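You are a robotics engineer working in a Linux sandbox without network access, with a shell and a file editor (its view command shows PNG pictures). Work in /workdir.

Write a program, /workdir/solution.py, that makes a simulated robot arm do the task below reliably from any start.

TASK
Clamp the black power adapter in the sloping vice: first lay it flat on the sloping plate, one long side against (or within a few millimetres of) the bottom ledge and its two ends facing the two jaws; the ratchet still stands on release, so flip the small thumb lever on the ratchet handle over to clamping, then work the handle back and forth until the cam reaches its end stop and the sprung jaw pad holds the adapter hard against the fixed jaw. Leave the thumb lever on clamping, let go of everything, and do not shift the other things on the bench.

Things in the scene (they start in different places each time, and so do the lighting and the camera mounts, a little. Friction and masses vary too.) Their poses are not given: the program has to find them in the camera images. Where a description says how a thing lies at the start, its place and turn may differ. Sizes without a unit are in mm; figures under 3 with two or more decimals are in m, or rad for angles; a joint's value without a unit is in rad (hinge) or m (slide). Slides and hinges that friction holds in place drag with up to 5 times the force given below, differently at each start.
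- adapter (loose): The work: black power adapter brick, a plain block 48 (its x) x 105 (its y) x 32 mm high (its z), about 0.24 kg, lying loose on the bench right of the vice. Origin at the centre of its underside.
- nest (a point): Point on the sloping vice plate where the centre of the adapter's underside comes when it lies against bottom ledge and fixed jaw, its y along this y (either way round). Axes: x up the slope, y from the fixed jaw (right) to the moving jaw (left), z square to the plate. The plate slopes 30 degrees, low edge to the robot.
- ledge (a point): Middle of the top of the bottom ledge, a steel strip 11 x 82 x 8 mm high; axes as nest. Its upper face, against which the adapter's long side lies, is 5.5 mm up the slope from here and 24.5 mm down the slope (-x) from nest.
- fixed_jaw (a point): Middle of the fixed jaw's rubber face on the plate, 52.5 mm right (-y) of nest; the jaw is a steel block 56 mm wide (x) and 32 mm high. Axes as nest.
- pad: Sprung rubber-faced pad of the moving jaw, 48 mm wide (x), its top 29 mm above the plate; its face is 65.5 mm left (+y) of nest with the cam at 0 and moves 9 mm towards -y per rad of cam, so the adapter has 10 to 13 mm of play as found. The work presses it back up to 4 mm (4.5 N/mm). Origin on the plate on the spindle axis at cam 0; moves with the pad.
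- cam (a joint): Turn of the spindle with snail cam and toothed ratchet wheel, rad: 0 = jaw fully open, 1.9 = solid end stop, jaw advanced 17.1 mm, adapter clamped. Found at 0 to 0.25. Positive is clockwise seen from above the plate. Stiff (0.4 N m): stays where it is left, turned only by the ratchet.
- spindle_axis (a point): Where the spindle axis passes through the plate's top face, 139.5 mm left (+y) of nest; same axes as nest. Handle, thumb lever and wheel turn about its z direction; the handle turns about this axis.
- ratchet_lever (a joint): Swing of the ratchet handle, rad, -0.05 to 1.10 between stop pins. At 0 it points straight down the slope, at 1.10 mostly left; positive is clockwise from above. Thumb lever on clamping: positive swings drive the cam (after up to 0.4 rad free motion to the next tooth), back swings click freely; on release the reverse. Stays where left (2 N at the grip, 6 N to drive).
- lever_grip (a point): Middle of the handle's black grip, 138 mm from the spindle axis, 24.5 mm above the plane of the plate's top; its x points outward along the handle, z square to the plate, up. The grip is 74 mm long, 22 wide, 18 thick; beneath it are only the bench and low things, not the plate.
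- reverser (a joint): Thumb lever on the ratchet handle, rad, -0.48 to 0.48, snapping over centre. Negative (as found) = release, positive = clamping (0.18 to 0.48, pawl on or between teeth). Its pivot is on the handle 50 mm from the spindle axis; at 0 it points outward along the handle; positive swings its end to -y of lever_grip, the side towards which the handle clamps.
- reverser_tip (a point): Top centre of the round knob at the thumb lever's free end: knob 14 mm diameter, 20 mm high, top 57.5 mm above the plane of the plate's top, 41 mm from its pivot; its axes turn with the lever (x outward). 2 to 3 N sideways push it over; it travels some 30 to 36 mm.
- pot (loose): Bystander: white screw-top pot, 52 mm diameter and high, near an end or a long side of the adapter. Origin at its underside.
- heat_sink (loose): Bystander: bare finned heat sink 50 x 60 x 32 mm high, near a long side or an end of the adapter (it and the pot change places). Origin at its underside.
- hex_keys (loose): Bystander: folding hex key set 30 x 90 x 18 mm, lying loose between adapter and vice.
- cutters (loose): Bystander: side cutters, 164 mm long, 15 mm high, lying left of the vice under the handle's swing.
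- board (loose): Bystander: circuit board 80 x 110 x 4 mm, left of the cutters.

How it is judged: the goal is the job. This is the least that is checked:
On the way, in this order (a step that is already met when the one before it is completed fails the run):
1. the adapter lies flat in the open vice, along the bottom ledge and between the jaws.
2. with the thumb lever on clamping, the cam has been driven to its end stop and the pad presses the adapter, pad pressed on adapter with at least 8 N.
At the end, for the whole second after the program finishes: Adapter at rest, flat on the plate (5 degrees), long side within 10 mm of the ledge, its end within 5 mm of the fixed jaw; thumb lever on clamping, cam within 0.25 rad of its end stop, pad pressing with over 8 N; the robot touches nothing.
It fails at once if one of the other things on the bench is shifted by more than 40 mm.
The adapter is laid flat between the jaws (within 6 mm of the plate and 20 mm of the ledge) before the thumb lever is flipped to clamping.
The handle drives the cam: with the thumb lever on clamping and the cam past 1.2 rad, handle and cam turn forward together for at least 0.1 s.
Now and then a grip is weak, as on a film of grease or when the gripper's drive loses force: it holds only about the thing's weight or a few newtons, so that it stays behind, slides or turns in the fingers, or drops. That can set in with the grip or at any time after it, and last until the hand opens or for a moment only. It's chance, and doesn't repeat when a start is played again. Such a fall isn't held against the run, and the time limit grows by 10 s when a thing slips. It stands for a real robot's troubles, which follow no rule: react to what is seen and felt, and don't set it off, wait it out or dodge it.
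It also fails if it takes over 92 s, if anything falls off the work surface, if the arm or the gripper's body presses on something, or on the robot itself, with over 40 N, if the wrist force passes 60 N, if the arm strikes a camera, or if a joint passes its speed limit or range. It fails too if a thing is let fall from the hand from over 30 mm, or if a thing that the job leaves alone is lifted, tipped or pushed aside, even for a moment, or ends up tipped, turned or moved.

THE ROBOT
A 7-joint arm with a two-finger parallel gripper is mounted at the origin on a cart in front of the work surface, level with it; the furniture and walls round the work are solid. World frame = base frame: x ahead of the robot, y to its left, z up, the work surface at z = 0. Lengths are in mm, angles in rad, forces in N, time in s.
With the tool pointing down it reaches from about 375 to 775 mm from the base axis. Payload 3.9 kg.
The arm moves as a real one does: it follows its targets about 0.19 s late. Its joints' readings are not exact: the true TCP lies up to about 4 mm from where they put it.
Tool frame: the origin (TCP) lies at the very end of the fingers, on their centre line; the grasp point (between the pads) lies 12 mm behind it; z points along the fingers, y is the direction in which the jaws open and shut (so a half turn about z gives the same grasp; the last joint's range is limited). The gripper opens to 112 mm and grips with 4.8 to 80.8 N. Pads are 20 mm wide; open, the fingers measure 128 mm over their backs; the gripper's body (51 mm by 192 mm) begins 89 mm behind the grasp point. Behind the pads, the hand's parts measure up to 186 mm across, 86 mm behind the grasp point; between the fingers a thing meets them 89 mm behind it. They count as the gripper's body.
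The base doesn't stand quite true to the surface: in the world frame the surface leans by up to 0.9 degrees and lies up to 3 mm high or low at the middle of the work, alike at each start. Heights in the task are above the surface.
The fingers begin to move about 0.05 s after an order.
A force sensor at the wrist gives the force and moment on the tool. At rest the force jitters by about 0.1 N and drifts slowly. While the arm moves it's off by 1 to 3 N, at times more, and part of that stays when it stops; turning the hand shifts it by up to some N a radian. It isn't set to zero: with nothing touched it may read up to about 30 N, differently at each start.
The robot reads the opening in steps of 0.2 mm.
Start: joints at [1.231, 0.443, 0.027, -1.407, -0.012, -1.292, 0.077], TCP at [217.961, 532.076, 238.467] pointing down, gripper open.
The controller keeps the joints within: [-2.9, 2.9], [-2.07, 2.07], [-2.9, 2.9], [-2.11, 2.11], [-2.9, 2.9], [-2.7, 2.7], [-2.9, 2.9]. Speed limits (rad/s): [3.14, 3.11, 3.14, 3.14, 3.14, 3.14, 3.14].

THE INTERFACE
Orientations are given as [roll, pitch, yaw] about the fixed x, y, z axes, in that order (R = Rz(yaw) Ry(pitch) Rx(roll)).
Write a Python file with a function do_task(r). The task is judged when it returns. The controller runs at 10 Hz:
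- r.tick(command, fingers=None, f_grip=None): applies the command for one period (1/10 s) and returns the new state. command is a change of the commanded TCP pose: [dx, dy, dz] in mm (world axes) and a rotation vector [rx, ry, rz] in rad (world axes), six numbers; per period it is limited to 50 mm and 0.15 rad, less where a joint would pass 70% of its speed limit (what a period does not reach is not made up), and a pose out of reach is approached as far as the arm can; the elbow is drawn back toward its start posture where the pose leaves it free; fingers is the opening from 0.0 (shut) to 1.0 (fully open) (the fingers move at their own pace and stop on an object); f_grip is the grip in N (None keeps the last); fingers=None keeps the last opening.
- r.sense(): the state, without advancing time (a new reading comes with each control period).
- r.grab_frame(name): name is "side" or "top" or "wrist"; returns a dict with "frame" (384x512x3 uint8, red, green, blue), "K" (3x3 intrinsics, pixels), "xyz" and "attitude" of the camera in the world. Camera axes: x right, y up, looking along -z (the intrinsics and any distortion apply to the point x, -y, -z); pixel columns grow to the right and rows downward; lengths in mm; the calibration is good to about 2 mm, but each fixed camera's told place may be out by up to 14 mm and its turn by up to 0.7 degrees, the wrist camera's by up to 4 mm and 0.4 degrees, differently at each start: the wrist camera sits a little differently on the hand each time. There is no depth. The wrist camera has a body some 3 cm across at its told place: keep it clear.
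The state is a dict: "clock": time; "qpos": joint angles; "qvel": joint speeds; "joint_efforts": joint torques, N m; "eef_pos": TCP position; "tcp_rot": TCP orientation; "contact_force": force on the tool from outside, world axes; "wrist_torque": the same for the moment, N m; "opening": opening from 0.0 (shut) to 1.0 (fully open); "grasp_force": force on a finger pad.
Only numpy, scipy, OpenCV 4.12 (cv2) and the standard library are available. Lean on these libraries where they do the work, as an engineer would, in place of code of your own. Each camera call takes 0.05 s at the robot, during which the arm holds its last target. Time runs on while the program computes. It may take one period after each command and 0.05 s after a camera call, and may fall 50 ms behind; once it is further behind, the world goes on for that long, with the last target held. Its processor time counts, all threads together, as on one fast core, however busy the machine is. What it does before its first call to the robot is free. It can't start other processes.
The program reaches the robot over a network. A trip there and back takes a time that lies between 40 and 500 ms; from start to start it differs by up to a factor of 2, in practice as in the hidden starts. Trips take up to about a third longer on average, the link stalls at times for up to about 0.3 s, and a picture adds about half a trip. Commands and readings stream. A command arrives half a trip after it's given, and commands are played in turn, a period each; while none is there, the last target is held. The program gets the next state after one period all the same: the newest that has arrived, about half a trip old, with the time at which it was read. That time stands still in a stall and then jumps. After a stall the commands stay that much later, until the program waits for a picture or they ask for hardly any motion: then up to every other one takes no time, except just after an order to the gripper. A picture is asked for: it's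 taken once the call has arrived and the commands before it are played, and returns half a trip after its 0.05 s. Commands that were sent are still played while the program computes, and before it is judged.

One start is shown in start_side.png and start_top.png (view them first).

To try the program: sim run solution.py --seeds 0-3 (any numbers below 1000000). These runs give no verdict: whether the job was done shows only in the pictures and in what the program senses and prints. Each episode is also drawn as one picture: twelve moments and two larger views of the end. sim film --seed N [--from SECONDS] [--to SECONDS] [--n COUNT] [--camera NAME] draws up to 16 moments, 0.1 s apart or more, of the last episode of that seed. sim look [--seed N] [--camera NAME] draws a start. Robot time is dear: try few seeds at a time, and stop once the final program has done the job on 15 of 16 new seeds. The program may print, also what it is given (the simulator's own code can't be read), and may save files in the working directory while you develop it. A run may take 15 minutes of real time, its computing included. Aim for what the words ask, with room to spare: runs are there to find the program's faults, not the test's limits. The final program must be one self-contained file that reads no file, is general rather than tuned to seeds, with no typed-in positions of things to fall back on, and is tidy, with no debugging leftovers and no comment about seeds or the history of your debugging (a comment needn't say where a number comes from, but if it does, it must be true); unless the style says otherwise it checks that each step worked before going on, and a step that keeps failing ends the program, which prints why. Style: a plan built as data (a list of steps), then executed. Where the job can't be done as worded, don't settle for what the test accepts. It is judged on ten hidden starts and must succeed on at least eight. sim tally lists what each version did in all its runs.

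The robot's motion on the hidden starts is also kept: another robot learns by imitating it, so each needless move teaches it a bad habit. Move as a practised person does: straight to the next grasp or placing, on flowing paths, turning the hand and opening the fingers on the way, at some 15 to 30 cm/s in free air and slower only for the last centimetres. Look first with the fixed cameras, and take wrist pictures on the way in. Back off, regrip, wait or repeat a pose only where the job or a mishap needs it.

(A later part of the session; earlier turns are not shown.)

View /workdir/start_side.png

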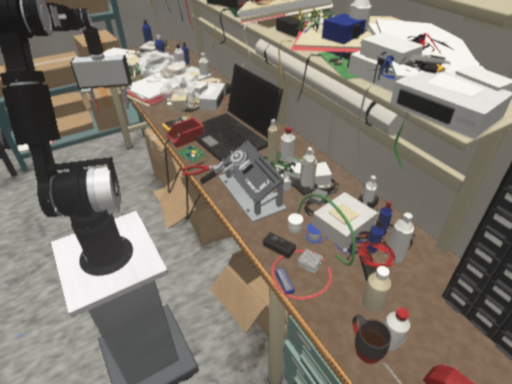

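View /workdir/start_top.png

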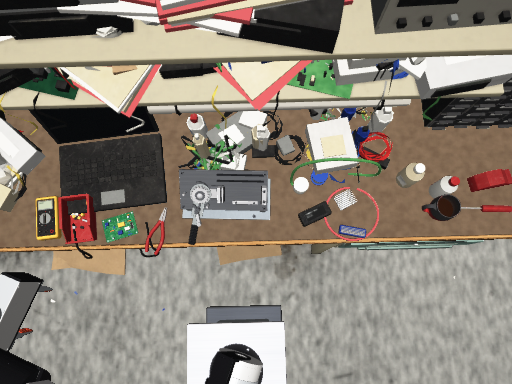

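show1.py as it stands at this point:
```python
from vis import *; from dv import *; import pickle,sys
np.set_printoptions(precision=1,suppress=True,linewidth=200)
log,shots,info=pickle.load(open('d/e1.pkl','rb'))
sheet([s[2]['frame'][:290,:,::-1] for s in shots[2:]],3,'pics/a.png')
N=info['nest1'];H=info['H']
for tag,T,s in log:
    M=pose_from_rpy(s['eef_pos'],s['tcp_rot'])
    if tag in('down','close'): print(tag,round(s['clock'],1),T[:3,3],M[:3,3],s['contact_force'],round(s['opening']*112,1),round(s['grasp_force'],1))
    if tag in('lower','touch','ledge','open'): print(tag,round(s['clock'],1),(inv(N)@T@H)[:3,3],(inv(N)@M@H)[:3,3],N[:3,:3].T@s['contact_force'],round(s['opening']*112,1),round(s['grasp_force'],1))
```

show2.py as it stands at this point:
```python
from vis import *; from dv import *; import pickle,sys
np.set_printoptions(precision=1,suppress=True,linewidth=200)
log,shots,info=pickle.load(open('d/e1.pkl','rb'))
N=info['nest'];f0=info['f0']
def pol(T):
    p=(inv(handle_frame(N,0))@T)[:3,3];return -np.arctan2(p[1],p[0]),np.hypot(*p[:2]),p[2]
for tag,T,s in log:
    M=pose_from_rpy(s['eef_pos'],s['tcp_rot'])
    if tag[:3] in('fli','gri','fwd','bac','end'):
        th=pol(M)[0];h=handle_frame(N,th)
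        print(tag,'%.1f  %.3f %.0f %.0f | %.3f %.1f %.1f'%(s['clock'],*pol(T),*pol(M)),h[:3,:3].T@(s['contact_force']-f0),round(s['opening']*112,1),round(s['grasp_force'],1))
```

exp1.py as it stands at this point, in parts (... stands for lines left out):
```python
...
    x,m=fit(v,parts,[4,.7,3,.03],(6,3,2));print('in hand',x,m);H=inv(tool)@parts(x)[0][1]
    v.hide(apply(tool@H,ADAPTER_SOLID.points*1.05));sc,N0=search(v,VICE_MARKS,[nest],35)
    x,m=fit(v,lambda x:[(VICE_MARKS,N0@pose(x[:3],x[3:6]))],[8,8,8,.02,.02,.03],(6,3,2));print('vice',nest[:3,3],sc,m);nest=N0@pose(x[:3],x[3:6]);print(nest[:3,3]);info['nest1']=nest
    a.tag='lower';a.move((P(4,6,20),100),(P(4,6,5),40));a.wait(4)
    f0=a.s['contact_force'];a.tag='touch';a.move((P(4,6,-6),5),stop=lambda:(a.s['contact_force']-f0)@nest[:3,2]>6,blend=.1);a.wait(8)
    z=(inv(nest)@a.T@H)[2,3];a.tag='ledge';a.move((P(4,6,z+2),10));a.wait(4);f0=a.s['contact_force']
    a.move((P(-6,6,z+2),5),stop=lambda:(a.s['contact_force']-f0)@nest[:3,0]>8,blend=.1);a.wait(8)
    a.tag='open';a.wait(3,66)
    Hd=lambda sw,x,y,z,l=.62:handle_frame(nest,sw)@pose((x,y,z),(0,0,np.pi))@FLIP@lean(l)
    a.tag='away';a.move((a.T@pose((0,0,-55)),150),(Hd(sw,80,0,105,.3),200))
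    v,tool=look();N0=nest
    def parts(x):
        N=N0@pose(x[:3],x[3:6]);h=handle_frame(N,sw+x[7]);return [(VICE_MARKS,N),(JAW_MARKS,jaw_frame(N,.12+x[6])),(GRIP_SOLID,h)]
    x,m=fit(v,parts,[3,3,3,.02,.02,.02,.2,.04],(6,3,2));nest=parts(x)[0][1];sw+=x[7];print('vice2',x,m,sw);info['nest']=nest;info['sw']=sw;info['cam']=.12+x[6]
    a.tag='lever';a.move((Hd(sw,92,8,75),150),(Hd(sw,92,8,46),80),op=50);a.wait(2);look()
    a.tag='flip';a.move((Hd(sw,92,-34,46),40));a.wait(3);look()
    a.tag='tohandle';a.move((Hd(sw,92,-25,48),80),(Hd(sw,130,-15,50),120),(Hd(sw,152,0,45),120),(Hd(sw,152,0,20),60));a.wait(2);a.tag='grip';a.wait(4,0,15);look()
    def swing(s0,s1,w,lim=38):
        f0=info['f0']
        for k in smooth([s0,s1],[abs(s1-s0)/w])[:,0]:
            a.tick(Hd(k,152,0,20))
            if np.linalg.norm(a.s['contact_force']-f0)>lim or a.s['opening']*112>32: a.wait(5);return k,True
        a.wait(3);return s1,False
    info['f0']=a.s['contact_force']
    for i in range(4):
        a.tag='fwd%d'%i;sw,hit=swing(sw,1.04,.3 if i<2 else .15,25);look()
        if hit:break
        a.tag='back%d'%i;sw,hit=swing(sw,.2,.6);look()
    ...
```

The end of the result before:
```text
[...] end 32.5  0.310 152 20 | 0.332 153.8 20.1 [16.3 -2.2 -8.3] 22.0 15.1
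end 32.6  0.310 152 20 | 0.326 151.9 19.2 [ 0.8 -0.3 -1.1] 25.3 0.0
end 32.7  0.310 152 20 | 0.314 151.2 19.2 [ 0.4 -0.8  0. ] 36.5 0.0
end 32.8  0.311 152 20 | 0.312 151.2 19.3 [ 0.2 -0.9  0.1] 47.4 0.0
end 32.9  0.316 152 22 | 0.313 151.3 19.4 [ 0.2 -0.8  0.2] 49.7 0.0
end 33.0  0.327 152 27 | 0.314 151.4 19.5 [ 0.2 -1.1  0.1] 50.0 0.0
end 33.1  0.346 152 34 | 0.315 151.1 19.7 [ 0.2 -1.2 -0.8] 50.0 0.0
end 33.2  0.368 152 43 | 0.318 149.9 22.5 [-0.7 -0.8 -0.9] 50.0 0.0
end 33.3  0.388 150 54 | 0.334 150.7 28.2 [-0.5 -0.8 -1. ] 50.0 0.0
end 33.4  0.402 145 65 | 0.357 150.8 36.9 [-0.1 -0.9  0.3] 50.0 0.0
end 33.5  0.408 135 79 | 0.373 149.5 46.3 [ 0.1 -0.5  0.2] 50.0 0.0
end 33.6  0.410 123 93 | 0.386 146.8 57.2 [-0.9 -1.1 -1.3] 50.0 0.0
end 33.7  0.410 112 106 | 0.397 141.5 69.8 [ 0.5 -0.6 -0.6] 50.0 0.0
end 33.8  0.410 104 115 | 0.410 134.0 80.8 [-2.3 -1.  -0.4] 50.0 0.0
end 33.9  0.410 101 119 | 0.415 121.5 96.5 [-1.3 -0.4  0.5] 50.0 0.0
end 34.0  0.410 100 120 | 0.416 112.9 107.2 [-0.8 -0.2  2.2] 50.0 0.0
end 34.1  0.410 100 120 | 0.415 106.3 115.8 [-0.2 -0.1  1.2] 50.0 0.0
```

```bash
cd /workdir; python3 - <<'E'
s=open('exp1.py').read()
i=s.index("    a.tag='lower'");j=s.index("    a.tag='open'")
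s=s[:i]+"    info['H']=H;a.tag='lower';a.move((P(4,6,20),100),(P(3,6,5),40),(P(0.5,6,0),15));a.wait(4)\n"+s[j:]
s=s.replace("Hd(sw,92,-34,46),40","Hd(sw,92,-29,46),60").replace("a.wait(4,0,15)","a.wait(3,25,12)")
s=s.replace("sw,hit=swing(sw,1.04,.3 if i<2 else .15,25)","sw,hit=swing(sw,1.04,.5 if i<1 else .2,36)").replace("a.s['opening']*112>32","a.s['opening']*112>28").replace("Hd(sw,80,0,105,.3)","Hd(sw,50,0,115,.3)")
open('exp1.py','w').write(s)
E
sim run exp1.py --seeds 5; python3 show1.py; python3 show2.py
```

View /workdir/pics/a.png

```text
seed 5: ran (51.8 s, 0.19 s of it while the program computed)
  peaks (forces smoothed over 0.04 s; joint_speed as a share of its limit): {'wrist_N': 11.55, 'joint_speed': 0.53}
  printed:
    adapter [ 550.7  -402.55    0.  ] [ 561.81 -403.98    0.  ] [np.float64(0.83)]
    H [ 5.88  0.33 12.09] [ 5.65 -0.   14.04]
    in hand [ 0.82  0.19  2.71 -0.01] [np.float64(0.9375)]
    vice [509.31 -42.98 104.  ] 0.3470337986946106 [np.float64(0.9506172839506173)]
    [499.64 -38.31 106.72]
    vice2 [ 0.48  3.07 -0.62 -0.02  0.    0.   -0.13 -0.  ] [np.float64(0.8714285714285714), np.float64(0.9642857142857143), np.float64(0.56)] 0.3883048608845481
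seed 5 drawn, picture: /workdir/pics/film_15_5.png
1 run
down 5.2 [ 548.8 -402.1   94.5] [ 548.7 -401.2   97.7] [ 3.6 -8.4 -1.6] 72.0 0.0
down 5.3 [ 549.4 -402.2   91.5] [ 548.9 -401.5   96.8] [ 3.6 -8.6 -1.9] 72.0 0.0
down 5.4 [ 550.9 -402.4   84.2] [ 549.2 -401.6   96. ] [ 3.6 -8.2 -2.1] 72.0 0.0
down 5.5 [ 553.3 -402.7   72.5] [ 549.5 -401.6   94.6] [ 3.4 -8.8 -1.8] 72.0 0.0
down 5.6 [ 556.  -403.1   58.8] [ 551.4 -402.3   90. ] [ 4.3 -8.7 -1.5] 72.0 0.0
down 5.7 [ 558.1 -403.4   46.5] [ 553.5 -402.8   80.6] [ 3.7 -9.  -1.3] 72.0 0.0
down 5.8 [ 559.4 -403.5   36.8] [ 555.2 -402.8   67.8] [ 3.1 -9.1 -0.8] 72.0 0.0
down 5.9 [ 559.8 -403.6   29.6] [ 556.9 -402.8   55.9] [ 3.1 -8.6 -1.5] 72.0 0.0
down 6.0 [ 559.9 -403.6   23.7] [ 558.4 -402.9   43.8] [ 3.6 -8.9 -2.1] 72.0 0.0
down 6.1 [ 559.9 -403.6   19.1] [ 559.3 -403.    35.1] [ 3.  -8.3 -2. ] 72.0 0.0
down 6.2 [ 559.9 -403.6   16.2] [ 559.7 -403.2   29. ] [ 3.1 -9.1 -2. ] 72.0 0.0
down 6.3 [ 559.9 -403.6   15.2] [ 559.9 -403.3   23.3] [ 2.7 -8.5 -2.2] 72.0 0.0
down 6.4 [ 559.9 -403.6   15. ] [ 560.  -403.3   19.5] [ 3.2 -8.3 -2.2] 72.0 0.0
down 6.5 [ 559.9 -403.6   15. ] [ 560.  -403.3   17.5] [ 3.6 -8.6 -2. ] 72.0 0.0
down 6.6 [ 559.9 -403.6   15. ] [ 560.  -403.2   16.2] [ 3.3 -8.3 -1.6] 72.0 0.0
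close 6.7 [ 559.9 -403.6   15. ] [ 559.8 -403.2   15.2] [ 3.5 -8.5 -1.4] 72.0 0.0
close 6.8 [ 559.9 -403.6   15. ] [ 559.6 -403.    14.4] [ 3.4 -8.8 -2. ] 67.7 0.0
close 6.9 [ 559.9 -403.6   15. ] [ 559.4 -402.9   13.6] [ 3.3 -8.5 -2.1] 55.4 0.0
close 7.0 [ 559.9 -403.6   15. ] [ 559.1 -403.    13.1] [ 2.8 -6.3  8.5] 47.8 25.0
close 7.1 [ 559.9 -403.6   15. ] [ 559.2 -403.1   13.2] [ 1.6 -6.2  9.5] 47.8 25.0
lower 10.8 [13.   2.4 49.6] [17.2  2.2 53.5] [-0.1 -9.8 -4.6] 47.8 25.0
lower 10.9 [12.5  2.6 47.7] [15.5  2.3 52. ] [-0.3 -9.7 -4.5] 47.8 25.0
lower 11.0 [11.   3.2 42.9] [14.6  2.6 50.8] [ 0.  -9.8 -4.1] 47.8 25.0
lower 11.0 [ 8.7  4.1 35.4] [14.1  2.8 49.2] [ 0.2 -9.8 -3.7] 47.8 25.0
lower 11.2 [ 6.4  5.  27.2] [13.7  2.2 44.6] [  0.6 -10.3  -4.5] 47.8 25.0
lower 11.3 [ 4.7  5.7 20.2] [11.7  2.9 38.6] [-0.7 -9.5 -4.2] 47.8 25.0
lower 11.3 [ 3.8  5.9 14.9] [ 9.4  3.4 31.9] [ -0.1 -10.   -4.9] 47.8 25.0
lower 11.5 [ 3.4  6.  10.7] [ 7.   3.6 24.1] [ -0.6 -10.1  -4.1] 47.8 25.0
lower 11.6 [3.  6.  7.3] [ 5.8  4.5 18.6] [ -0.1 -10.6  -4.4] 47.8 25.0
lower 11.7 [2.5 6.  4.7] [ 5.   6.8 13.4] [-0.2 -9.6 -4.2] 47.8 25.0
lower 11.7 [1.9 6.  2.9] [ 4.6  6.1 10.5] [ -0.7 -10.3  -5. ] 47.8 25.0
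lower 11.8 [1.3 6.  1.6] [4.2 4.5 7.7] [ -0.1 -10.6  -4.4] 47.8 25.0
lower 12.0 [0.8 6.  0.7] [3.6 5.1 5. ] [-0.4 -9.9 -4.6] 47.8 25.0
lower 12.1 [0.6 6.  0.2] [3.1 6.  3.4] [-0.1 -9.9 -4.6] 47.8 25.0
lower 12.1 [0.5 6.  0. ] [2.7 7.2 2.1] [  0.4 -10.   -4.7] 47.8 25.0
lower 12.2 [ 0.5  6.  -0. ] [2.2 7.8 0.9] [ 0.  -9.6 -4.8] 47.8 25.0
lower 12.4 [ 0.5  6.  -0. ] [1.9 6.1 0.5] [ -0.5 -10.1  -4.5] 47.8 25.0
lower 12.5 [ 0.5  6.  -0. ] [1.8 5.3 0.4] [ -0.3 -10.1  -4.7] 47.8 25.0
lower 12.5 [ 0.5  6.  -0. ] [1.8 5.  0.5] [ -0.4 -10.2  -4.9] 47.8 25.0
lower 12.6 [ 0.5  6.  -0. ] [1.8 4.8 0.5] [ -0.4 -10.2  -4.5] 47.8 25.0
open 12.8 [ 0.5  6.  -0. ] [1.8 5.1 0.5] [ -0.4 -10.   -4.6] 47.8 25.0
open 12.9 [ 0.5  6.  -0. ] [1.8 5.6 0.5] [  1.3 -10.1  -2.6] 51.4 0.0
open 12.9 [ 0.5  6.  -0. ] [1.8 5.9 0.5] [  0.9 -10.1  -2.4] 60.4 0.0
flip 17.0  0.304 92 46 | 0.318 92.0 45.6 [ 0.1 -0.3  0.4] 50.0 0.0
flip 17.1  0.317 92 46 | 0.314 91.8 45.3 [ 0.2 -0.   0.5] 50.0 0.0
flip 17.2  0.349 92 46 | 0.314 91.8 44.9 [ 0.3 -0.1  0.1] 50.0 0.0
flip 17.3  0.401 92 46 | 0.322 91.8 45.3 [ 0.2 -0.   0.3] 50.0 0.0
flip 17.4  0.464 92 46 | 0.338 92.3 45.9 [ 0.5 -0.3  0.8] 50.0 0.0
flip 17.5  0.529 93 46 | 0.351 93.3 46.2 [ 0.5  0.1 -0.1] 50.0 0.0
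flip 17.6  0.591 94 46 | 0.397 92.2 45.8 [0.4 0.3 0.4] 50.0 0.0
flip 17.7  0.642 95 46 | 0.465 90.9 45.6 [ 2.9  3.1 -0.5] 50.0 1.3
flip 17.8  0.676 96 46 | 0.538 91.9 46.1 [ 2.9  2.3 -0.7] 50.0 1.1
flip 17.9  0.691 96 46 | 0.614 92.6 46.1 [ 0.1  0.5 -0.8] 50.0 0.1
flip 18.0  0.694 96 46 | 0.661 93.8 46.2 [ 0.5 -0.5 -0.4] 50.0 0.0
flip 18.1  0.694 96 46 | 0.685 95.9 46.2 [-0.1 -0.4 -0.1] 50.0 0.0
flip 18.2  0.694 96 46 | 0.700 98.4 46.5 [ 0.6 -0.2  0.4] 50.0 0.0
flip 18.3  0.694 96 46 | 0.709 98.7 46.9 [0.7 0.2 0.3] 50.0 0.0
flip 18.4  0.694 96 46 | 0.713 97.8 47.1 [1.1 0.5 0.4] 50.0 0.3
grip 20.4  0.388 152 20 | 0.387 152.3 20.8 [ 0.3 -0.   0.1] 50.0 0.0
grip 20.6  0.388 152 20 | 0.389 152.0 20.7 [ 0.2 -0.1  0.2] 44.0 0.0
grip 20.6  0.388 152 20 | 0.390 151.9 20.6 [0. 0. 0.] 32.4 0.0
fwd0 20.9  0.391 152 20 | 0.391 151.7 20.5 [0.1 0.1 0.3] 25.1 0.0
fwd0 21.0  0.406 152 20 | 0.392 151.7 20.5 [0.  0.1 0.1] 25.1 0.0
fwd0 21.1  0.441 152 20 | 0.395 151.9 20.5 [ 0.1 -0.1  0.7] 25.1 0.0
fwd0 21.2  0.488 152 20 | 0.406 151.8 20.1 [-2.7  5.1  3.4] 25.1 2.2
fwd0 21.3  0.538 152 20 | 0.429 151.9 19.6 [-2.2  3.5  4.3] 25.1 2.3
fwd0 21.4  0.588 152 20 | 0.465 152.2 18.8 [-2.   3.9  5.1] 25.1 2.3
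fwd0 21.5  0.638 152 20 | 0.504 152.3 18.1 [-0.3  5.1  5.1] 25.1 2.4
fwd0 21.6  0.688 152 20 | 0.556 152.3 17.9 [-1.1  5.5  5.6] 25.1 2.4
fwd0 21.7  0.738 152 20 | 0.598 152.3 17.8 [-2.3  7.9  5.2] 25.1 3.7
fwd0 21.8  0.788 152 20 | 0.644 152.2 17.8 [-3.1  6.8  5.8] 25.1 3.7
fwd0 21.9  0.838 152 20 | 0.695 152.2 17.7 [-2.8  7.1  6.8] 25.1 3.7
fwd0 22.0  0.888 152 20 | 0.749 152.2 17.7 [-4.1  8.3  6.8] 25.1 3.7
fwd0 22.1  0.938 152 20 | 0.786 152.1 17.7 [-3.5  7.8  6. ] 25.1 3.7
fwd0 22.2  0.986 152 20 | 0.849 152.1 17.6 [-4.8  7.   6.5] 25.1 3.7
fwd0 22.3  1.021 152 20 | 0.895 152.0 17.5 [-4.1  7.4  6.8] 25.1 3.7
fwd0 22.4  1.037 152 20 | 0.943 152.0 17.5 [-4.3  7.6  7.4] 25.1 3.7
fwd0 22.5  1.040 152 20 | 0.985 152.0 17.5 [-4.9  9.   6.6] 25.1 3.7
fwd0 22.6  1.040 152 20 | 1.006 152.0 17.4 [-4.8  8.4  6.5] 25.1 3.7
fwd0 22.7  1.040 152 20 | 1.022 152.0 17.4 [-4.2  8.1  6.5] 25.1 3.7
fwd0 22.8  1.040 152 20 | 1.029 152.0 17.4 [-4.5  8.   6.7] 25.1 3.7
fwd0 22.9  1.040 152 20 | 1.031 152.0 17.4 [-4.6  8.3  6.7] 25.1 3.7
back0 23.2  1.037 152 20 | 1.033 152.0 17.4 [-4.8  8.4  6.8] 25.1 3.7
back0 23.3  1.018 152 20 | 1.032 152.0 17.4 [-4.7  8.2  6.9] 25.1 3.7
back0 23.4  0.977 152 20 | 1.033 152.0 17.4 [-4.8  8.2  6.7] 25.1 3.7
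back0 23.5  0.920 152 20 | 1.026 151.4 17.2 [-0.   1.3  0.3] 25.1 0.0
back0 23.6  0.860 152 20 | 0.997 151.1 17.0 [-0.1 -1.6 -0.1] 25.1 1.8
back0 23.7  0.800 152 20 | 0.959 150.8 17.9 [ 1.4 -1.3 -3.6] 25.1 1.8
back0 23.8  0.740 152 20 | 0.919 150.5 19.1 [ 1.4 -2.5 -4.2] 25.1 1.8
back0 23.9  0.680 152 20 | 0.873 150.1 19.9 [ 2.  -3.4 -3. ] 25.1 1.9
back0 24.0  0.620 152 20 | 0.815 150.1 20.0 [ 0.9 -2.7 -2.1] 25.1 2.0
back0 24.1  0.560 152 20 | 0.750 150.2 20.0 [ 0.1 -2.6 -2.3] 25.1 2.1
back0 24.2  0.500 152 20 | 0.690 150.2 20.1 [ 2.2 -3.4 -1.4] 25.1 2.1
back0 24.3  0.440 152 20 | 0.640 150.2 20.1 [ 1.5 -4.4 -1.1] 25.1 2.0
back0 24.4  0.380 152 20 | 0.564 150.3 20.1 [ 1.5 -4.9 -0.1] 25.1 2.1
back0 24.5  0.320 152 20 | 0.509 150.3 20.2 [ 1.5 -3.4 -0.3] 25.1 1.9
back0 24.6  0.263 152 20 | 0.444 150.4 20.2 [ 1.2 -4.7  0. ] 25.1 2.2
back0 24.7  0.222 152 20 | 0.389 150.4 20.2 [ 1.9 -4.2  0.4] 25.1 2.2
back0 24.8  0.203 152 20 | 0.332 150.5 20.2 [ 1.  -4.8  1.6] 25.1 2.2
back0 24.9  0.200 152 20 | 0.285 150.5 20.2 [ 1.3 -4.6  2. ] 25.1 2.1
back0 25.0  0.200 152 20 | 0.251 150.7 20.3 [ 1.2 -4.7  1.6] 25.1 2.2
back0 25.1  0.200 152 20 | 0.222 150.8 20.3 [-0.6 -4.3  3.2] 25.1 2.1
back0 25.2  0.200 152 20 | 0.214 150.8 20.3 [-1.  -4.5  3. ] 25.1 2.1
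fwd1 25.5  0.201 152 20 | 0.206 150.9 20.2 [-2.3 -4.7  3.5] 25.1 2.1
fwd1 25.6  0.207 152 20 | 0.205 150.9 20.2 [-2.7 -4.6  3.6] 25.1 2.0
fwd1 25.7  0.221 152 20 | 0.205 151.0 20.2 [-2.6 -4.6  3.6] 25.1 2.0
fwd1 25.8  0.240 152 20 | 0.205 150.9 20.2 [-2.6 -4.6  3.4] 25.1 2.0
fwd1 25.9  0.260 152 20 | 0.213 151.7 20.5 [ 0.9 -0.2  0.2] 25.1 0.0
fwd1 26.0  0.280 152 20 | 0.226 152.3 20.6 [-1.5  3.1  0.4] 25.1 2.1
fwd1 26.1  0.300 152 20 | 0.233 152.4 20.4 [-2.9  3.9  3. ] 25.1 2.1
fwd1 26.2  0.320 152 20 | 0.257 153.0 19.8 [-2.6  3.8  4.1] 25.1 2.1
fwd1 26.3  0.340 152 20 | 0.280 153.1 19.7 [1.3 4.9 1.3] 25.1 2.6
fwd1 26.4  0.360 152 20 | 0.301 153.1 19.8 [ 2.5  4.9 -3. ] 25.1 2.6
fwd1 26.5  0.380 152 20 | 0.323 153.0 19.9 [ 3.7  4.5 -3.7] 25.1 2.4
fwd1 26.6  0.400 152 20 | 0.347 152.7 20.2 [ 4.   4.3 -3.5] 25.1 2.4
fwd1 26.7  0.420 152 20 | 0.367 152.5 20.4 [ 3.9  4.4 -2.6] 25.1 2.4
fwd1 26.8  0.440 152 20 | 0.388 152.2 20.5 [ 4.7  4.8 -2.5] 25.1 2.4
fwd1 26.9  0.460 152 20 | 0.407 152.1 20.6 [ 4.   4.4 -2.3] 25.1 2.4
fwd1 27.0  0.480 152 20 | 0.430 152.1 20.6 [ 4.1  4.9 -3.2] 25.1 2.4
fwd1 27.1  0.500 152 20 | 0.451 152.1 20.6 [ 4.1  4.8 -2.8] 25.1 2.4
fwd1 27.2  0.520 152 20 | 0.471 152.1 20.6 [ 4.8  4.7 -2.4] 25.1 2.5
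fwd1 27.3  0.540 152 20 | 0.491 152.1 20.6 [ 4.6  4.9 -2.4] 25.1 2.5
fwd1 27.4  0.560 152 20 | 0.509 152.0 20.6 [ 5.3  5.1 -2.8] 25.1 2.5
fwd1 27.4  0.580 152 20 | 0.523 152.1 20.6 [ 4.6  5.  -2.7] 25.1 2.5
fwd1 27.4  0.600 152 20 | 0.523 152.1 20.6 [ 4.6  5.  -2.7] 25.1 2.5
fwd1 27.7  0.620 152 20 | 0.568 152.0 20.5 [ 4.4  5.4 -2.2] 25.1 2.6
fwd1 27.8  0.640 152 20 | 0.578 152.0 20.6 [ 5.2  5.7 -2.2] 25.1 2.6
fwd1 27.9  0.660 152 20 | 0.592 152.0 20.5 [ 5.   5.7 -2.2] 25.1 2.6
fwd1 28.0  0.680 152 20 | 0.609 152.0 20.5 [ 4.3  5.  -1.6] 25.1 2.6
fwd1 28.1  0.700 152 20 | 0.629 152.0 20.5 [ 4.8  5.8 -1.2] 25.1 2.6
fwd1 28.2  0.720 152 20 | 0.648 151.9 20.5 [ 4.8  5.6 -1.7] 25.1 2.6
fwd1 28.3  0.740 152 20 | 0.670 151.9 20.5 [ 4.4  5.5 -2.2] 25.1 2.6
fwd1 28.4  0.760 152 20 | 0.684 151.9 20.5 [ 3.1  8.5 -1.6] 25.1 3.9
fwd1 28.5  0.780 152 20 | 0.702 151.9 20.5 [ 3.9  8.5 -1.3] 25.1 3.9
fwd1 28.6  0.800 152 20 | 0.722 151.8 20.4 [ 3.6  8.4 -0.9] 25.1 3.9
fwd1 28.7  0.820 152 20 | 0.744 151.8 20.4 [ 3.9  9.1 -1. ] 25.1 3.9
fwd1 28.8  0.840 152 20 | 0.762 151.8 20.4 [ 3.5  9.3 -0.7] 25.1 3.9
fwd1 28.9  0.860 152 20 | 0.784 151.8 20.4 [ 3.1  9.  -1.1] 25.1 3.9
fwd1 29.0  0.880 152 20 | 0.803 151.8 20.4 [ 2.8  9.1 -1.7] 25.1 3.9
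fwd1 29.1  0.900 152 20 | 0.825 151.8 20.4 [ 2.7  9.  -2. ] 25.1 3.9
fwd1 29.2  0.920 152 20 | 0.845 151.8 20.3 [ 2.5  9.1 -1.1] 25.1 3.9
fwd1 29.3  0.940 152 20 | 0.865 151.8 20.3 [ 2.7  8.7 -1.5] 25.1 3.9
fwd1 29.4  0.960 152 20 | 0.885 151.7 20.3 [ 2.4  9.4 -1.5] 25.1 3.9
fwd1 29.5  0.980 152 20 | 0.904 151.7 20.3 [ 2.4  8.7 -1. ] 25.1 3.9
fwd1 29.6  1.000 152 20 | 0.922 151.7 20.3 [ 1.8  8.5 -1.8] 25.1 3.9
fwd1 29.7  1.019 152 20 | 0.945 151.7 20.2 [ 2.3  9.2 -1.6] 25.1 3.9
fwd1 29.8  1.033 152 20 | 0.964 151.7 20.2 [ 2.3  9.3 -1.5] 25.1 3.9
fwd1 29.9  1.039 152 20 | 0.985 151.7 20.2 [ 1.6  9.4 -1.4] 25.1 3.9
fwd1 30.0  1.040 152 20 | 1.004 151.7 20.2 [ 1.5  8.4 -1.6] 25.1 3.9
fwd1 30.1  1.040 152 20 | 1.020 151.7 20.2 [ 2.3  8.4 -1.7] 25.1 3.9
fwd1 30.2  1.040 152 20 | 1.031 151.7 20.2 [ 2.   8.8 -2.3] 25.1 3.9
fwd1 30.3  1.040 152 20 | 1.036 151.7 20.1 [ 1.8  8.7 -1.8] 25.1 3.9
back1 30.5  1.037 152 20 | 1.040 151.7 20.2 [ 1.8  8.5 -2. ] 25.1 3.9
back1 30.5  1.018 152 20 | 1.040 151.7 20.2 [ 1.8  8.5 -2. ] 25.1 3.9
back1 30.8  0.977 152 20 | 1.040 151.7 20.1 [ 1.7  8.7 -1.9] 25.1 3.9
back1 30.9  0.920 152 20 | 1.040 151.7 20.1 [ 3.3  5.7 -1.5] 25.1 2.6
back1 31.0  0.860 152 20 | 1.023 150.5 19.7 [-0.8  1.2  0.2] 25.1 0.0
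back1 31.1  0.800 152 20 | 0.997 150.0 20.1 [ 1.2 -3.1 -2.3] 25.1 1.8
back1 31.2  0.740 152 20 | 0.959 149.3 21.1 [ 0.9 -3.  -2.3] 25.1 1.8
back1 31.3  0.680 152 20 | 0.910 148.9 21.9 [ 1.2 -2.1 -2.7] 25.1 2.0
back1 31.4  0.620 152 20 | 0.852 148.9 22.0 [ 0.2 -3.5 -3. ] 25.1 2.0
back1 31.4  0.560 152 20 | 0.802 148.9 22.0 [ 1.3 -3.5 -1.6] 25.1 2.0
back1 31.6  0.500 152 20 | 0.732 148.9 22.1 [ 1.6 -2.8 -0.4] 25.1 2.1
back1 31.7  0.440 152 20 | 0.677 149.0 22.1 [ 1.6 -2.9 -1.1] 25.1 2.1
back1 31.8  0.380 152 20 | 0.615 149.0 22.1 [ 0.7 -3.1  0.7] 25.1 1.9
back1 31.9  0.320 152 20 | 0.550 149.1 22.1 [ 1.7 -3.8  2.5] 25.1 2.0
back1 32.0  0.263 152 20 | 0.493 149.1 22.1 [ 0.4 -4.9  2. ] 25.1 2.0
back1 32.1  0.222 152 20 | 0.434 149.2 22.1 [ 1.7 -4.3  3.9] 25.1 2.2
back1 32.2  0.203 152 20 | 0.369 149.3 22.1 [ 1.5 -4.1  4. ] 25.1 2.2
back1 32.3  0.200 152 20 | 0.318 149.3 22.1 [ 1.7 -5.1  4. ] 25.1 2.2
back1 32.4  0.200 152 20 | 0.277 149.3 22.0 [ 0.9 -5.   3.7] 25.1 2.0
back1 32.5  0.200 152 20 | 0.238 149.4 21.4 [-0.5 -5.2  4.5] 25.1 2.1
back1 32.6  0.200 152 20 | 0.221 149.6 20.7 [-1.5 -4.9  3.9] 25.1 2.1
fwd2 32.9  0.201 152 20 | 0.206 150.5 20.0 [-3.5 -4.4  1.5] 25.1 2.0
fwd2 33.0  0.207 152 20 | 0.205 150.6 20.0 [-3.9 -4.4  0.7] 25.1 2.0
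fwd2 33.1  0.221 152 20 | 0.205 150.6 20.0 [-3.8 -4.2 -0.1] 25.1 2.0
fwd2 33.2  0.240 152 20 | 0.205 150.6 20.0 [-3.9 -4.3 -0.1] 25.1 2.0
fwd2 33.3  0.260 152 20 | 0.210 151.8 20.5 [-0.  -0.8  0.2] 25.1 0.0
fwd2 33.4  0.280 152 20 | 0.225 152.6 20.7 [0.3 0.4 1. ] 25.1 1.2
fwd2 33.5  0.300 152 20 | 0.232 152.6 20.5 [-3.2  4.2  2.7] 25.1 2.1
fwd2 33.6  0.320 152 20 | 0.257 153.3 19.9 [-2.2  4.2  3.6] 25.1 2.1
fwd2 33.7  0.340 152 20 | 0.283 153.3 19.8 [1.3 4.8 0.4] 25.1 2.4
fwd2 33.8  0.360 152 20 | 0.298 153.3 19.9 [ 2.7  5.7 -3.1] 25.1 2.9
fwd2 33.9  0.380 152 20 | 0.323 153.1 20.1 [ 3.7  5.3 -3. ] 25.1 2.4
fwd2 33.9  0.400 152 20 | 0.338 153.0 20.2 [ 3.6  4.9 -2.6] 25.1 2.4
fwd2 34.1  0.420 152 20 | 0.367 152.5 20.5 [ 4.4  4.4 -2.4] 25.1 2.4
fwd2 34.2  0.440 152 20 | 0.386 152.3 20.6 [ 4.4  4.5 -2.1] 25.1 2.4
fwd2 34.3  0.460 152 20 | 0.403 152.2 20.6 [ 4.7  4.5 -2.3] 25.1 2.4
fwd2 34.4  0.480 152 20 | 0.423 152.2 20.6 [ 5.2  5.2 -1.7] 25.1 2.4
fwd2 34.5  0.500 152 20 | 0.443 152.2 20.6 [ 4.9  4.7 -1.8] 25.1 2.4
fwd2 34.6  0.520 152 20 | 0.461 152.2 20.6 [ 5.   4.7 -2.3] 25.1 2.5
fwd2 34.7  0.540 152 20 | 0.481 152.1 20.6 [ 5.   5.1 -2.4] 25.1 2.5
fwd2 34.8  0.560 152 20 | 0.501 152.1 20.6 [ 4.2  5.5 -1.6] 25.1 2.5
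fwd2 34.9  0.580 152 20 | 0.521 152.1 20.6 [ 4.3  5.2 -1.4] 25.1 2.5
fwd2 35.0  0.600 152 20 | 0.543 152.1 20.6 [ 4.7  5.  -1.4] 25.1 2.5
fwd2 35.1  0.620 152 20 | 0.563 152.1 20.6 [ 4.7  5.4 -1.8] 25.1 2.5
fwd2 35.2  0.640 152 20 | 0.583 152.1 20.6 [ 4.4  5.4 -1.9] 25.1 2.6
fwd2 35.3  0.660 152 20 | 0.601 152.1 20.6 [ 4.   5.9 -1.5] 25.1 2.6
fwd2 35.4  0.680 152 20 | 0.623 152.0 20.6 [ 4.4  5.3 -0.5] 25.1 2.6
fwd2 35.5  0.700 152 20 | 0.640 152.0 20.6 [ 3.8  4.9 -1.1] 25.1 2.6
fwd2 35.6  0.720 152 20 | 0.662 152.0 20.6 [ 3.9  6.2 -0.3] 25.1 2.6
fwd2 35.7  0.740 152 20 | 0.678 152.0 20.5 [ 3.9  6.2 -1. ] 25.1 2.6
fwd2 35.8  0.760 152 20 | 0.696 151.9 20.5 [ 3.2  8.7 -0.4] 25.1 3.9
fwd2 35.9  0.780 152 20 | 0.717 151.9 20.5 [ 3.   8.6 -0.3] 25.1 3.9
fwd2 36.0  0.800 152 20 | 0.737 151.9 20.4 [ 2.5  8.6 -0.3] 25.1 3.9
fwd2 36.1  0.820 152 20 | 0.756 151.9 20.5 [ 2.7  7.8 -1.1] 25.1 3.9
fwd2 36.2  0.840 152 20 | 0.778 151.9 20.4 [ 2.4  8.4 -0.1] 25.1 3.9
fwd2 36.3  0.860 152 20 | 0.796 151.9 20.4 [ 2.5  8.4 -0.4] 25.1 3.9
fwd2 36.4  0.880 152 20 | 0.818 151.9 20.4 [ 1.5  8.9 -0.5] 25.1 3.9
fwd2 36.5  0.900 152 20 | 0.836 151.9 20.4 [ 1.8  8.5 -0.6] 25.1 3.9
fwd2 36.6  0.920 152 20 | 0.857 151.8 20.4 [ 1.7  8.8 -0.1] 25.1 3.9
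fwd2 36.7  0.940 152 20 | 0.876 151.9 20.4 [ 1.3  8.9 -0.4] 25.1 3.9
fwd2 36.8  0.960 152 20 | 0.895 151.8 20.3 [ 1.6  9.1 -0.7] 25.1 3.9
fwd2 36.9  0.980 152 20 | 0.917 151.8 20.3 [ 1.5  9.  -0.8] 25.1 3.9
fwd2 37.0  1.000 152 20 | 0.935 151.8 20.3 [ 1.6  8.8 -0.8] 25.1 3.9
fwd2 37.1  1.019 152 20 | 0.959 151.8 20.3 [ 1.4  8.6 -0.8] 25.1 3.9
fwd2 37.2  1.033 152 20 | 0.977 151.8 20.3 [ 1.1  9.  -0.9] 25.1 3.9
fwd2 37.2  1.039 152 20 | 0.980 151.8 20.3 [ 0.9  8.9 -0.4] 25.1 3.9
fwd2 37.2  1.040 152 20 | 0.980 151.8 20.3 [ 0.9  8.9 -0.4] 25.1 3.9
fwd2 37.5  1.040 152 20 | 1.025 151.8 20.2 [ 1.   9.  -1.5] 25.1 3.9
fwd2 37.6  1.040 152 20 | 1.030 151.8 20.2 [ 0.5  9.  -1.2] 25.1 3.9
fwd2 37.7  1.040 152 20 | 1.034 151.8 20.2 [ 1.1  9.2 -1. ] 25.1 3.9
back2 38.0  1.037 152 20 | 1.039 151.8 20.2 [ 0.9  8.8 -1.1] 25.1 3.9
back2 38.1  1.018 152 20 | 1.040 151.8 20.2 [ 0.9  8.8 -1.2] 25.1 3.9
back2 38.2  0.977 152 20 | 1.039 151.8 20.2 [ 0.9  8.9 -1. ] 25.1 3.9
back2 38.3  0.920 152 20 | 1.032 151.1 20.0 [-0.5  0.8 -0.9] 25.1 0.0
back2 38.4  0.860 152 20 | 1.007 150.4 19.9 [ 1.4 -3.  -3.3] 25.1 1.8
back2 38.5  0.800 152 20 | 0.973 149.7 20.8 [ 1.1 -1.6 -3.1] 25.1 1.8
back2 38.6  0.740 152 20 | 0.927 149.1 21.8 [ 0.6 -3.3 -3.2] 25.1 1.9
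back2 38.7  0.680 152 20 | 0.871 149.0 22.0 [ 2.1 -2.9 -3.4] 25.1 2.0
back2 38.8  0.620 152 20 | 0.822 149.1 22.0 [ 1.4 -2.6 -1.5] 25.1 2.0
back2 38.9  0.560 152 20 | 0.753 149.1 22.1 [ 1.5 -3.  -0.8] 25.1 2.1
back2 39.0  0.500 152 20 | 0.700 149.2 22.1 [ 1.4 -3.7 -0.8] 25.1 2.1
back2 39.1  0.440 152 20 | 0.640 149.2 22.1 [ 0.7 -3.   2. ] 25.1 2.0
back2 39.2  0.380 152 20 | 0.580 149.3 22.1 [ 1.4 -4.5  2.6] 25.1 2.1
back2 39.3  0.320 152 20 | 0.519 149.3 22.1 [ 1.5 -4.2  3. ] 25.1 1.9
back2 39.4  0.263 152 20 | 0.458 149.4 22.2 [ 0.5 -3.6  4.8] 25.1 2.2
back2 39.5  0.222 152 20 | 0.393 149.4 22.2 [ 1.3 -5.4  5. ] 25.1 2.2
back2 39.6  0.203 152 20 | 0.336 149.5 22.1 [ 1.6 -5.2  4.5] 25.1 2.2
back2 39.7  0.200 152 20 | 0.292 149.5 22.0 [ 1.6 -4.9  4.8] 25.1 2.1
back2 39.8  0.200 152 20 | 0.249 149.5 21.7 [ 0.7 -5.   4.3] 25.1 2.1
back2 39.9  0.200 152 20 | 0.226 149.7 21.0 [-1.3 -4.8  4.6] 25.1 2.1
back2 40.0  0.200 152 20 | 0.216 149.9 20.5 [-1.8 -4.8  3.8] 25.1 2.1
fwd3 40.3  0.201 152 20 | 0.206 150.5 20.0 [-3.3 -4.3  2.1] 25.1 2.0
fwd3 40.4  0.207 152 20 | 0.205 150.6 20.0 [-3.8 -4.3  1.5] 25.1 2.0
fwd3 40.5  0.221 152 20 | 0.205 150.6 20.0 [-3.9 -4.3  0.8] 25.1 2.0
fwd3 40.6  0.240 152 20 | 0.205 150.6 20.0 [-4.  -4.4  0.5] 25.1 2.0
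fwd3 40.7  0.260 152 20 | 0.209 151.6 20.5 [-0.  -1.1  0.6] 25.1 0.0
fwd3 40.8  0.280 152 20 | 0.225 152.6 20.8 [-0.2  0.6  0.9] 25.1 1.6
fwd3 40.9  0.300 152 20 | 0.234 152.7 20.5 [-3.3  3.9  3. ] 25.1 2.1
fwd3 41.0  0.320 152 20 | 0.254 153.2 19.9 [-2.6  4.   3.2] 25.1 2.1
fwd3 41.1  0.340 152 20 | 0.279 153.3 19.8 [1.5 3.8 1.8] 25.1 2.4
fwd3 41.2  0.360 152 20 | 0.300 153.3 19.9 [ 3.9  5.2 -3.7] 25.1 2.9
fwd3 41.3  0.380 152 20 | 0.322 153.1 20.1 [ 3.6  4.9 -3.5] 25.1 2.4
fwd3 41.4  0.400 152 20 | 0.347 152.8 20.3 [ 4.1  4.3 -2.6] 25.1 2.4
fwd3 41.5  0.420 152 20 | 0.369 152.5 20.5 [ 3.6  4.8 -2.8] 25.1 2.4
fwd3 41.6  0.440 152 20 | 0.390 152.3 20.6 [ 4.5  5.1 -2. ] 25.1 2.4
fwd3 41.7  0.460 152 20 | 0.410 152.2 20.6 [ 4.4  4.9 -1.8] 25.1 2.4
fwd3 41.8  0.480 152 20 | 0.430 152.2 20.6 [ 4.7  4.9 -2.3] 25.1 2.4
fwd3 41.9  0.500 152 20 | 0.447 152.2 20.6 [ 4.9  4.8 -1.7] 25.1 2.5
fwd3 42.0  0.520 152 20 | 0.471 152.2 20.6 [ 4.7  5.4 -1.5] 25.1 2.5
fwd3 42.1  0.540 152 20 | 0.487 152.1 20.6 [ 4.8  5.4 -1.6] 25.1 2.5
fwd3 42.2  0.560 152 20 | 0.511 152.1 20.6 [ 4.3  5.6 -1.4] 25.1 2.5
fwd3 42.3  0.580 152 20 | 0.529 152.1 20.6 [ 4.8  5.6 -1.8] 25.1 2.5
fwd3 42.4  0.600 152 20 | 0.549 152.1 20.6 [ 4.3  5.5 -1.8] 25.1 2.5
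fwd3 42.5  0.620 152 20 | 0.571 152.1 20.6 [ 4.6  5.8 -1.1] 25.1 2.5
fwd3 42.6  0.640 152 20 | 0.591 152.1 20.6 [ 4.5  5.5 -0.9] 25.1 2.5
fwd3 42.7  0.660 152 20 | 0.608 152.0 20.6 [ 4.4  5.1 -1.2] 25.1 2.6
fwd3 42.8  0.680 152 20 | 0.627 152.0 20.6 [ 3.8  5.5 -1. ] 25.1 2.6
fwd3 42.9  0.700 152 20 | 0.650 152.0 20.6 [ 3.7  5.5 -1.1] 25.1 2.6
fwd3 43.0  0.720 152 20 | 0.668 152.0 20.5 [ 3.9  5.2 -1.2] 25.1 2.6
fwd3 43.1  0.740 152 20 | 0.688 152.0 20.5 [ 3.3  8.7 -0.6] 25.1 4.0
fwd3 43.2  0.760 152 20 | 0.702 151.9 20.5 [ 3.   8.1 -0.7] 25.1 3.9
fwd3 43.3  0.780 152 20 | 0.724 151.9 20.5 [ 2.4  8.2 -0.3] 25.1 3.9
fwd3 43.4  0.800 152 20 | 0.745 151.9 20.5 [ 2.8  8.7 -0.3] 25.1 3.9
fwd3 43.5  0.820 152 20 | 0.764 151.9 20.5 [ 2.3  8.1 -0.3] 25.1 3.9
fwd3 43.6  0.840 152 20 | 0.784 151.9 20.4 [ 1.9  9.  -0.3] 25.1 3.9
fwd3 43.7  0.860 152 20 | 0.804 151.8 20.4 [ 1.6  8.8 -0.4] 25.1 3.9
fwd3 43.8  0.880 152 20 | 0.826 151.9 20.4 [ 2.1  8.6 -0.2] 25.1 3.9
fwd3 43.9  0.900 152 20 | 0.845 151.9 20.4 [1.9 8.3 0.1] 25.1 3.9
fwd3 44.0  0.920 152 20 | 0.866 151.9 20.4 [ 1.6  8.6 -0.5] 25.1 3.9
fwd3 44.1  0.940 152 20 | 0.885 151.9 20.4 [ 1.4  8.8 -0.4] 25.1 3.9
fwd3 44.2  0.960 152 20 | 0.906 151.8 20.3 [0.9 9.  0.1] 25.1 3.9
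fwd3 44.3  0.980 152 20 | 0.926 151.8 20.3 [ 0.8  9.  -0.1] 25.1 3.9
fwd3 44.4  1.000 152 20 | 0.945 151.8 20.3 [ 1.5  9.4 -0.8] 25.1 3.9
fwd3 44.5  1.019 152 20 | 0.964 151.8 20.3 [ 1.3  9.3 -0.5] 25.1 4.0
fwd3 44.6  1.033 152 20 | 0.984 151.8 20.2 [ 0.7  9.  -0.2] 25.1 4.1
fwd3 44.7  1.039 152 20 | 1.003 151.8 20.2 [ 1.   8.4 -1.2] 25.1 4.1
fwd3 44.8  1.040 152 20 | 1.019 151.8 20.2 [ 0.6  9.2 -1.2] 25.1 4.1
fwd3 44.9  1.040 152 20 | 1.029 151.8 20.2 [ 0.9  9.2 -0.7] 25.1 4.1
fwd3 45.0  1.040 152 20 | 1.035 151.8 20.2 [ 1.1  9.6 -1.1] 25.1 4.1
fwd3 45.1  1.040 152 20 | 1.037 151.8 20.2 [ 1.1  9.3 -0.8] 25.1 4.1
back3 45.4  1.037 152 20 | 1.038 151.8 20.2 [ 1.   9.3 -0.7] 25.1 4.1
back3 45.5  1.018 152 20 | 1.039 151.8 20.2 [ 1.   9.4 -0.5] 25.1 4.1
back3 45.6  0.977 152 20 | 1.038 151.8 20.2 [ 1.   9.4 -0.6] 25.1 4.1
back3 45.7  0.920 152 20 | 1.028 150.8 19.9 [-0.8  1.2  0.3] 25.1 0.0
back3 45.7  0.860 152 20 | 1.017 150.6 19.8 [-0.7  2.  -0.4] 25.1 0.5
back3 45.9  0.800 152 20 | 0.974 149.7 20.8 [ 1.5 -4.1 -2.5] 25.1 1.8
back3 46.0  0.740 152 20 | 0.930 149.1 21.8 [ 2.  -3.3 -2.4] 25.1 1.9
back3 46.1  0.680 152 20 | 0.870 149.1 22.0 [ 2.5 -3.4 -2.5] 25.1 2.0
back3 46.2  0.620 152 20 | 0.817 149.1 22.0 [ 1.2 -3.7 -1.8] 25.1 2.0
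back3 46.3  0.560 152 20 | 0.757 149.2 22.1 [ 0.4 -2.6 -0.5] 25.1 2.1
back3 46.4  0.500 152 20 | 0.692 149.2 22.0 [ 1.3 -3.3  0.6] 25.1 2.1
back3 46.5  0.440 152 20 | 0.631 149.2 22.1 [ 1.4 -4.4  0.8] 25.1 1.9
back3 46.6  0.380 152 20 | 0.575 149.3 22.1 [ 1.1 -4.8  2.6] 25.1 2.1
back3 46.7  0.320 152 20 | 0.514 149.3 22.1 [ 1.4 -3.4  2.8] 25.1 1.9
back3 46.8  0.263 152 20 | 0.451 149.4 22.1 [ 0.6 -5.5  3.9] 25.1 2.2
back3 46.9  0.222 152 20 | 0.393 149.4 22.1 [ 0.9 -4.5  4.2] 25.1 2.2
back3 47.0  0.203 152 20 | 0.345 149.5 22.1 [ 1.2 -4.8  4.5] 25.1 2.2
back3 47.1  0.200 152 20 | 0.288 149.5 22.0 [ 1.6 -4.3  4.4] 25.1 2.1
back3 47.2  0.200 152 20 | 0.251 149.6 21.7 [ 0.3 -4.6  4. ] 25.1 2.1
back3 47.3  0.200 152 20 | 0.227 149.7 21.0 [-0.2 -4.9  4. ] 25.1 2.1
back3 47.4  0.200 152 20 | 0.215 150.0 20.4 [-1.7 -4.9  3.1] 25.1 2.1
end 47.6  0.198 152 20 | 0.206 150.5 20.0 [-3.2 -5.   2.2] 25.1 2.0
end 47.7  0.189 152 20 | 0.205 150.6 20.0 [-3.6 -4.8  1.4] 25.1 2.0
end 47.8  0.168 152 20 | 0.202 150.7 20.0 [-3.9 -4.6  0.6] 25.1 2.0
end 47.9  0.141 152 20 | 0.193 150.8 20.0 [-3.9 -4.6  0.1] 25.1 2.0
end 48.0  0.116 152 20 | 0.180 150.8 20.0 [-3.3 -4.4 -0. ] 25.1 1.9
end 48.1  0.103 152 20 | 0.161 150.9 20.0 [-4.3 -4.8 -0.4] 25.1 1.9
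end 48.2  0.100 152 20 | 0.136 150.9 20.1 [-3.8 -4.7  0.1] 25.1 2.1
end 48.3  0.100 152 20 | 0.123 151.0 20.0 [-4.3 -4.5  0.4] 25.1 2.1
end 48.4  0.100 152 20 | 0.111 151.0 20.1 [-3.5 -4.6  0.1] 25.1 2.1
end 48.5  0.100 152 20 | 0.107 151.0 20.0 [-3.6 -4.7  0.3] 25.1 2.1
end 48.6  0.100 152 20 | 0.106 151.0 20.1 [-3.8 -4.8  0.2] 25.1 2.1
end 48.7  0.100 152 20 | 0.105 151.0 20.1 [-3.6 -4.7 -0. ] 25.1 2.1
end 48.8  0.100 152 20 | 0.100 152.1 20.8 [ 0.7 -0.2  0.6] 29.4 0.0
end 48.9  0.100 152 20 | 0.098 152.2 20.8 [ 0.5 -0.4  0.3] 40.5 0.0
end 49.0  0.101 152 20 | 0.098 152.2 20.8 [ 0.5 -0.6  0.2] 48.5 0.0
end 49.1  0.106 152 22 | 0.098 152.2 20.8 [ 0.6 -0.6  0.3] 49.7 0.0
end 49.2  0.117 152 27 | 0.098 152.2 20.8 [ 0.5 -0.7  0.2] 50.0 0.0
end 49.3  0.136 152 34 | 0.098 152.5 21.2 [ 0.6 -0.9 -0. ] 50.0 0.0
end 49.4  0.158 152 43 | 0.105 152.1 23.5 [-0.3 -0.7 -0.1] 50.0 0.0
end 49.5  0.178 150 54 | 0.122 151.7 29.1 [ 0.2 -0.4 -0.1] 50.0 0.0
end 49.6  0.192 145 65 | 0.145 151.1 38.2 [ 0.3 -1.   0.3] 50.0 0.0
end 49.7  0.198 135 79 | 0.163 149.8 46.2 [-0.2 -1.2 -0.2] 50.0 0.0
end 49.8  0.200 123 93 | 0.185 147.8 57.8 [ 0.1 -0.7  0.9] 50.0 0.0
end 49.9  0.200 112 106 | 0.190 142.6 69.2 [ 1.1 -0.8 -0.2] 50.0 0.0
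end 50.0  0.200 104 115 | 0.194 131.7 84.7 [ 0.  -0.9  0.5] 50.0 0.0
end 50.1  0.200 101 119 | 0.197 121.8 98.0 [ 0.7 -1.2  1.6] 50.0 0.0
end 50.2  0.200 100 120 | 0.198 114.2 108.0 [2.2 0.  1.3] 50.0 0.0
end 50.3  0.200 100 120 | 0.198 106.3 116.7 [ 1.2 -0.6  1.1] 50.0 0.0
```

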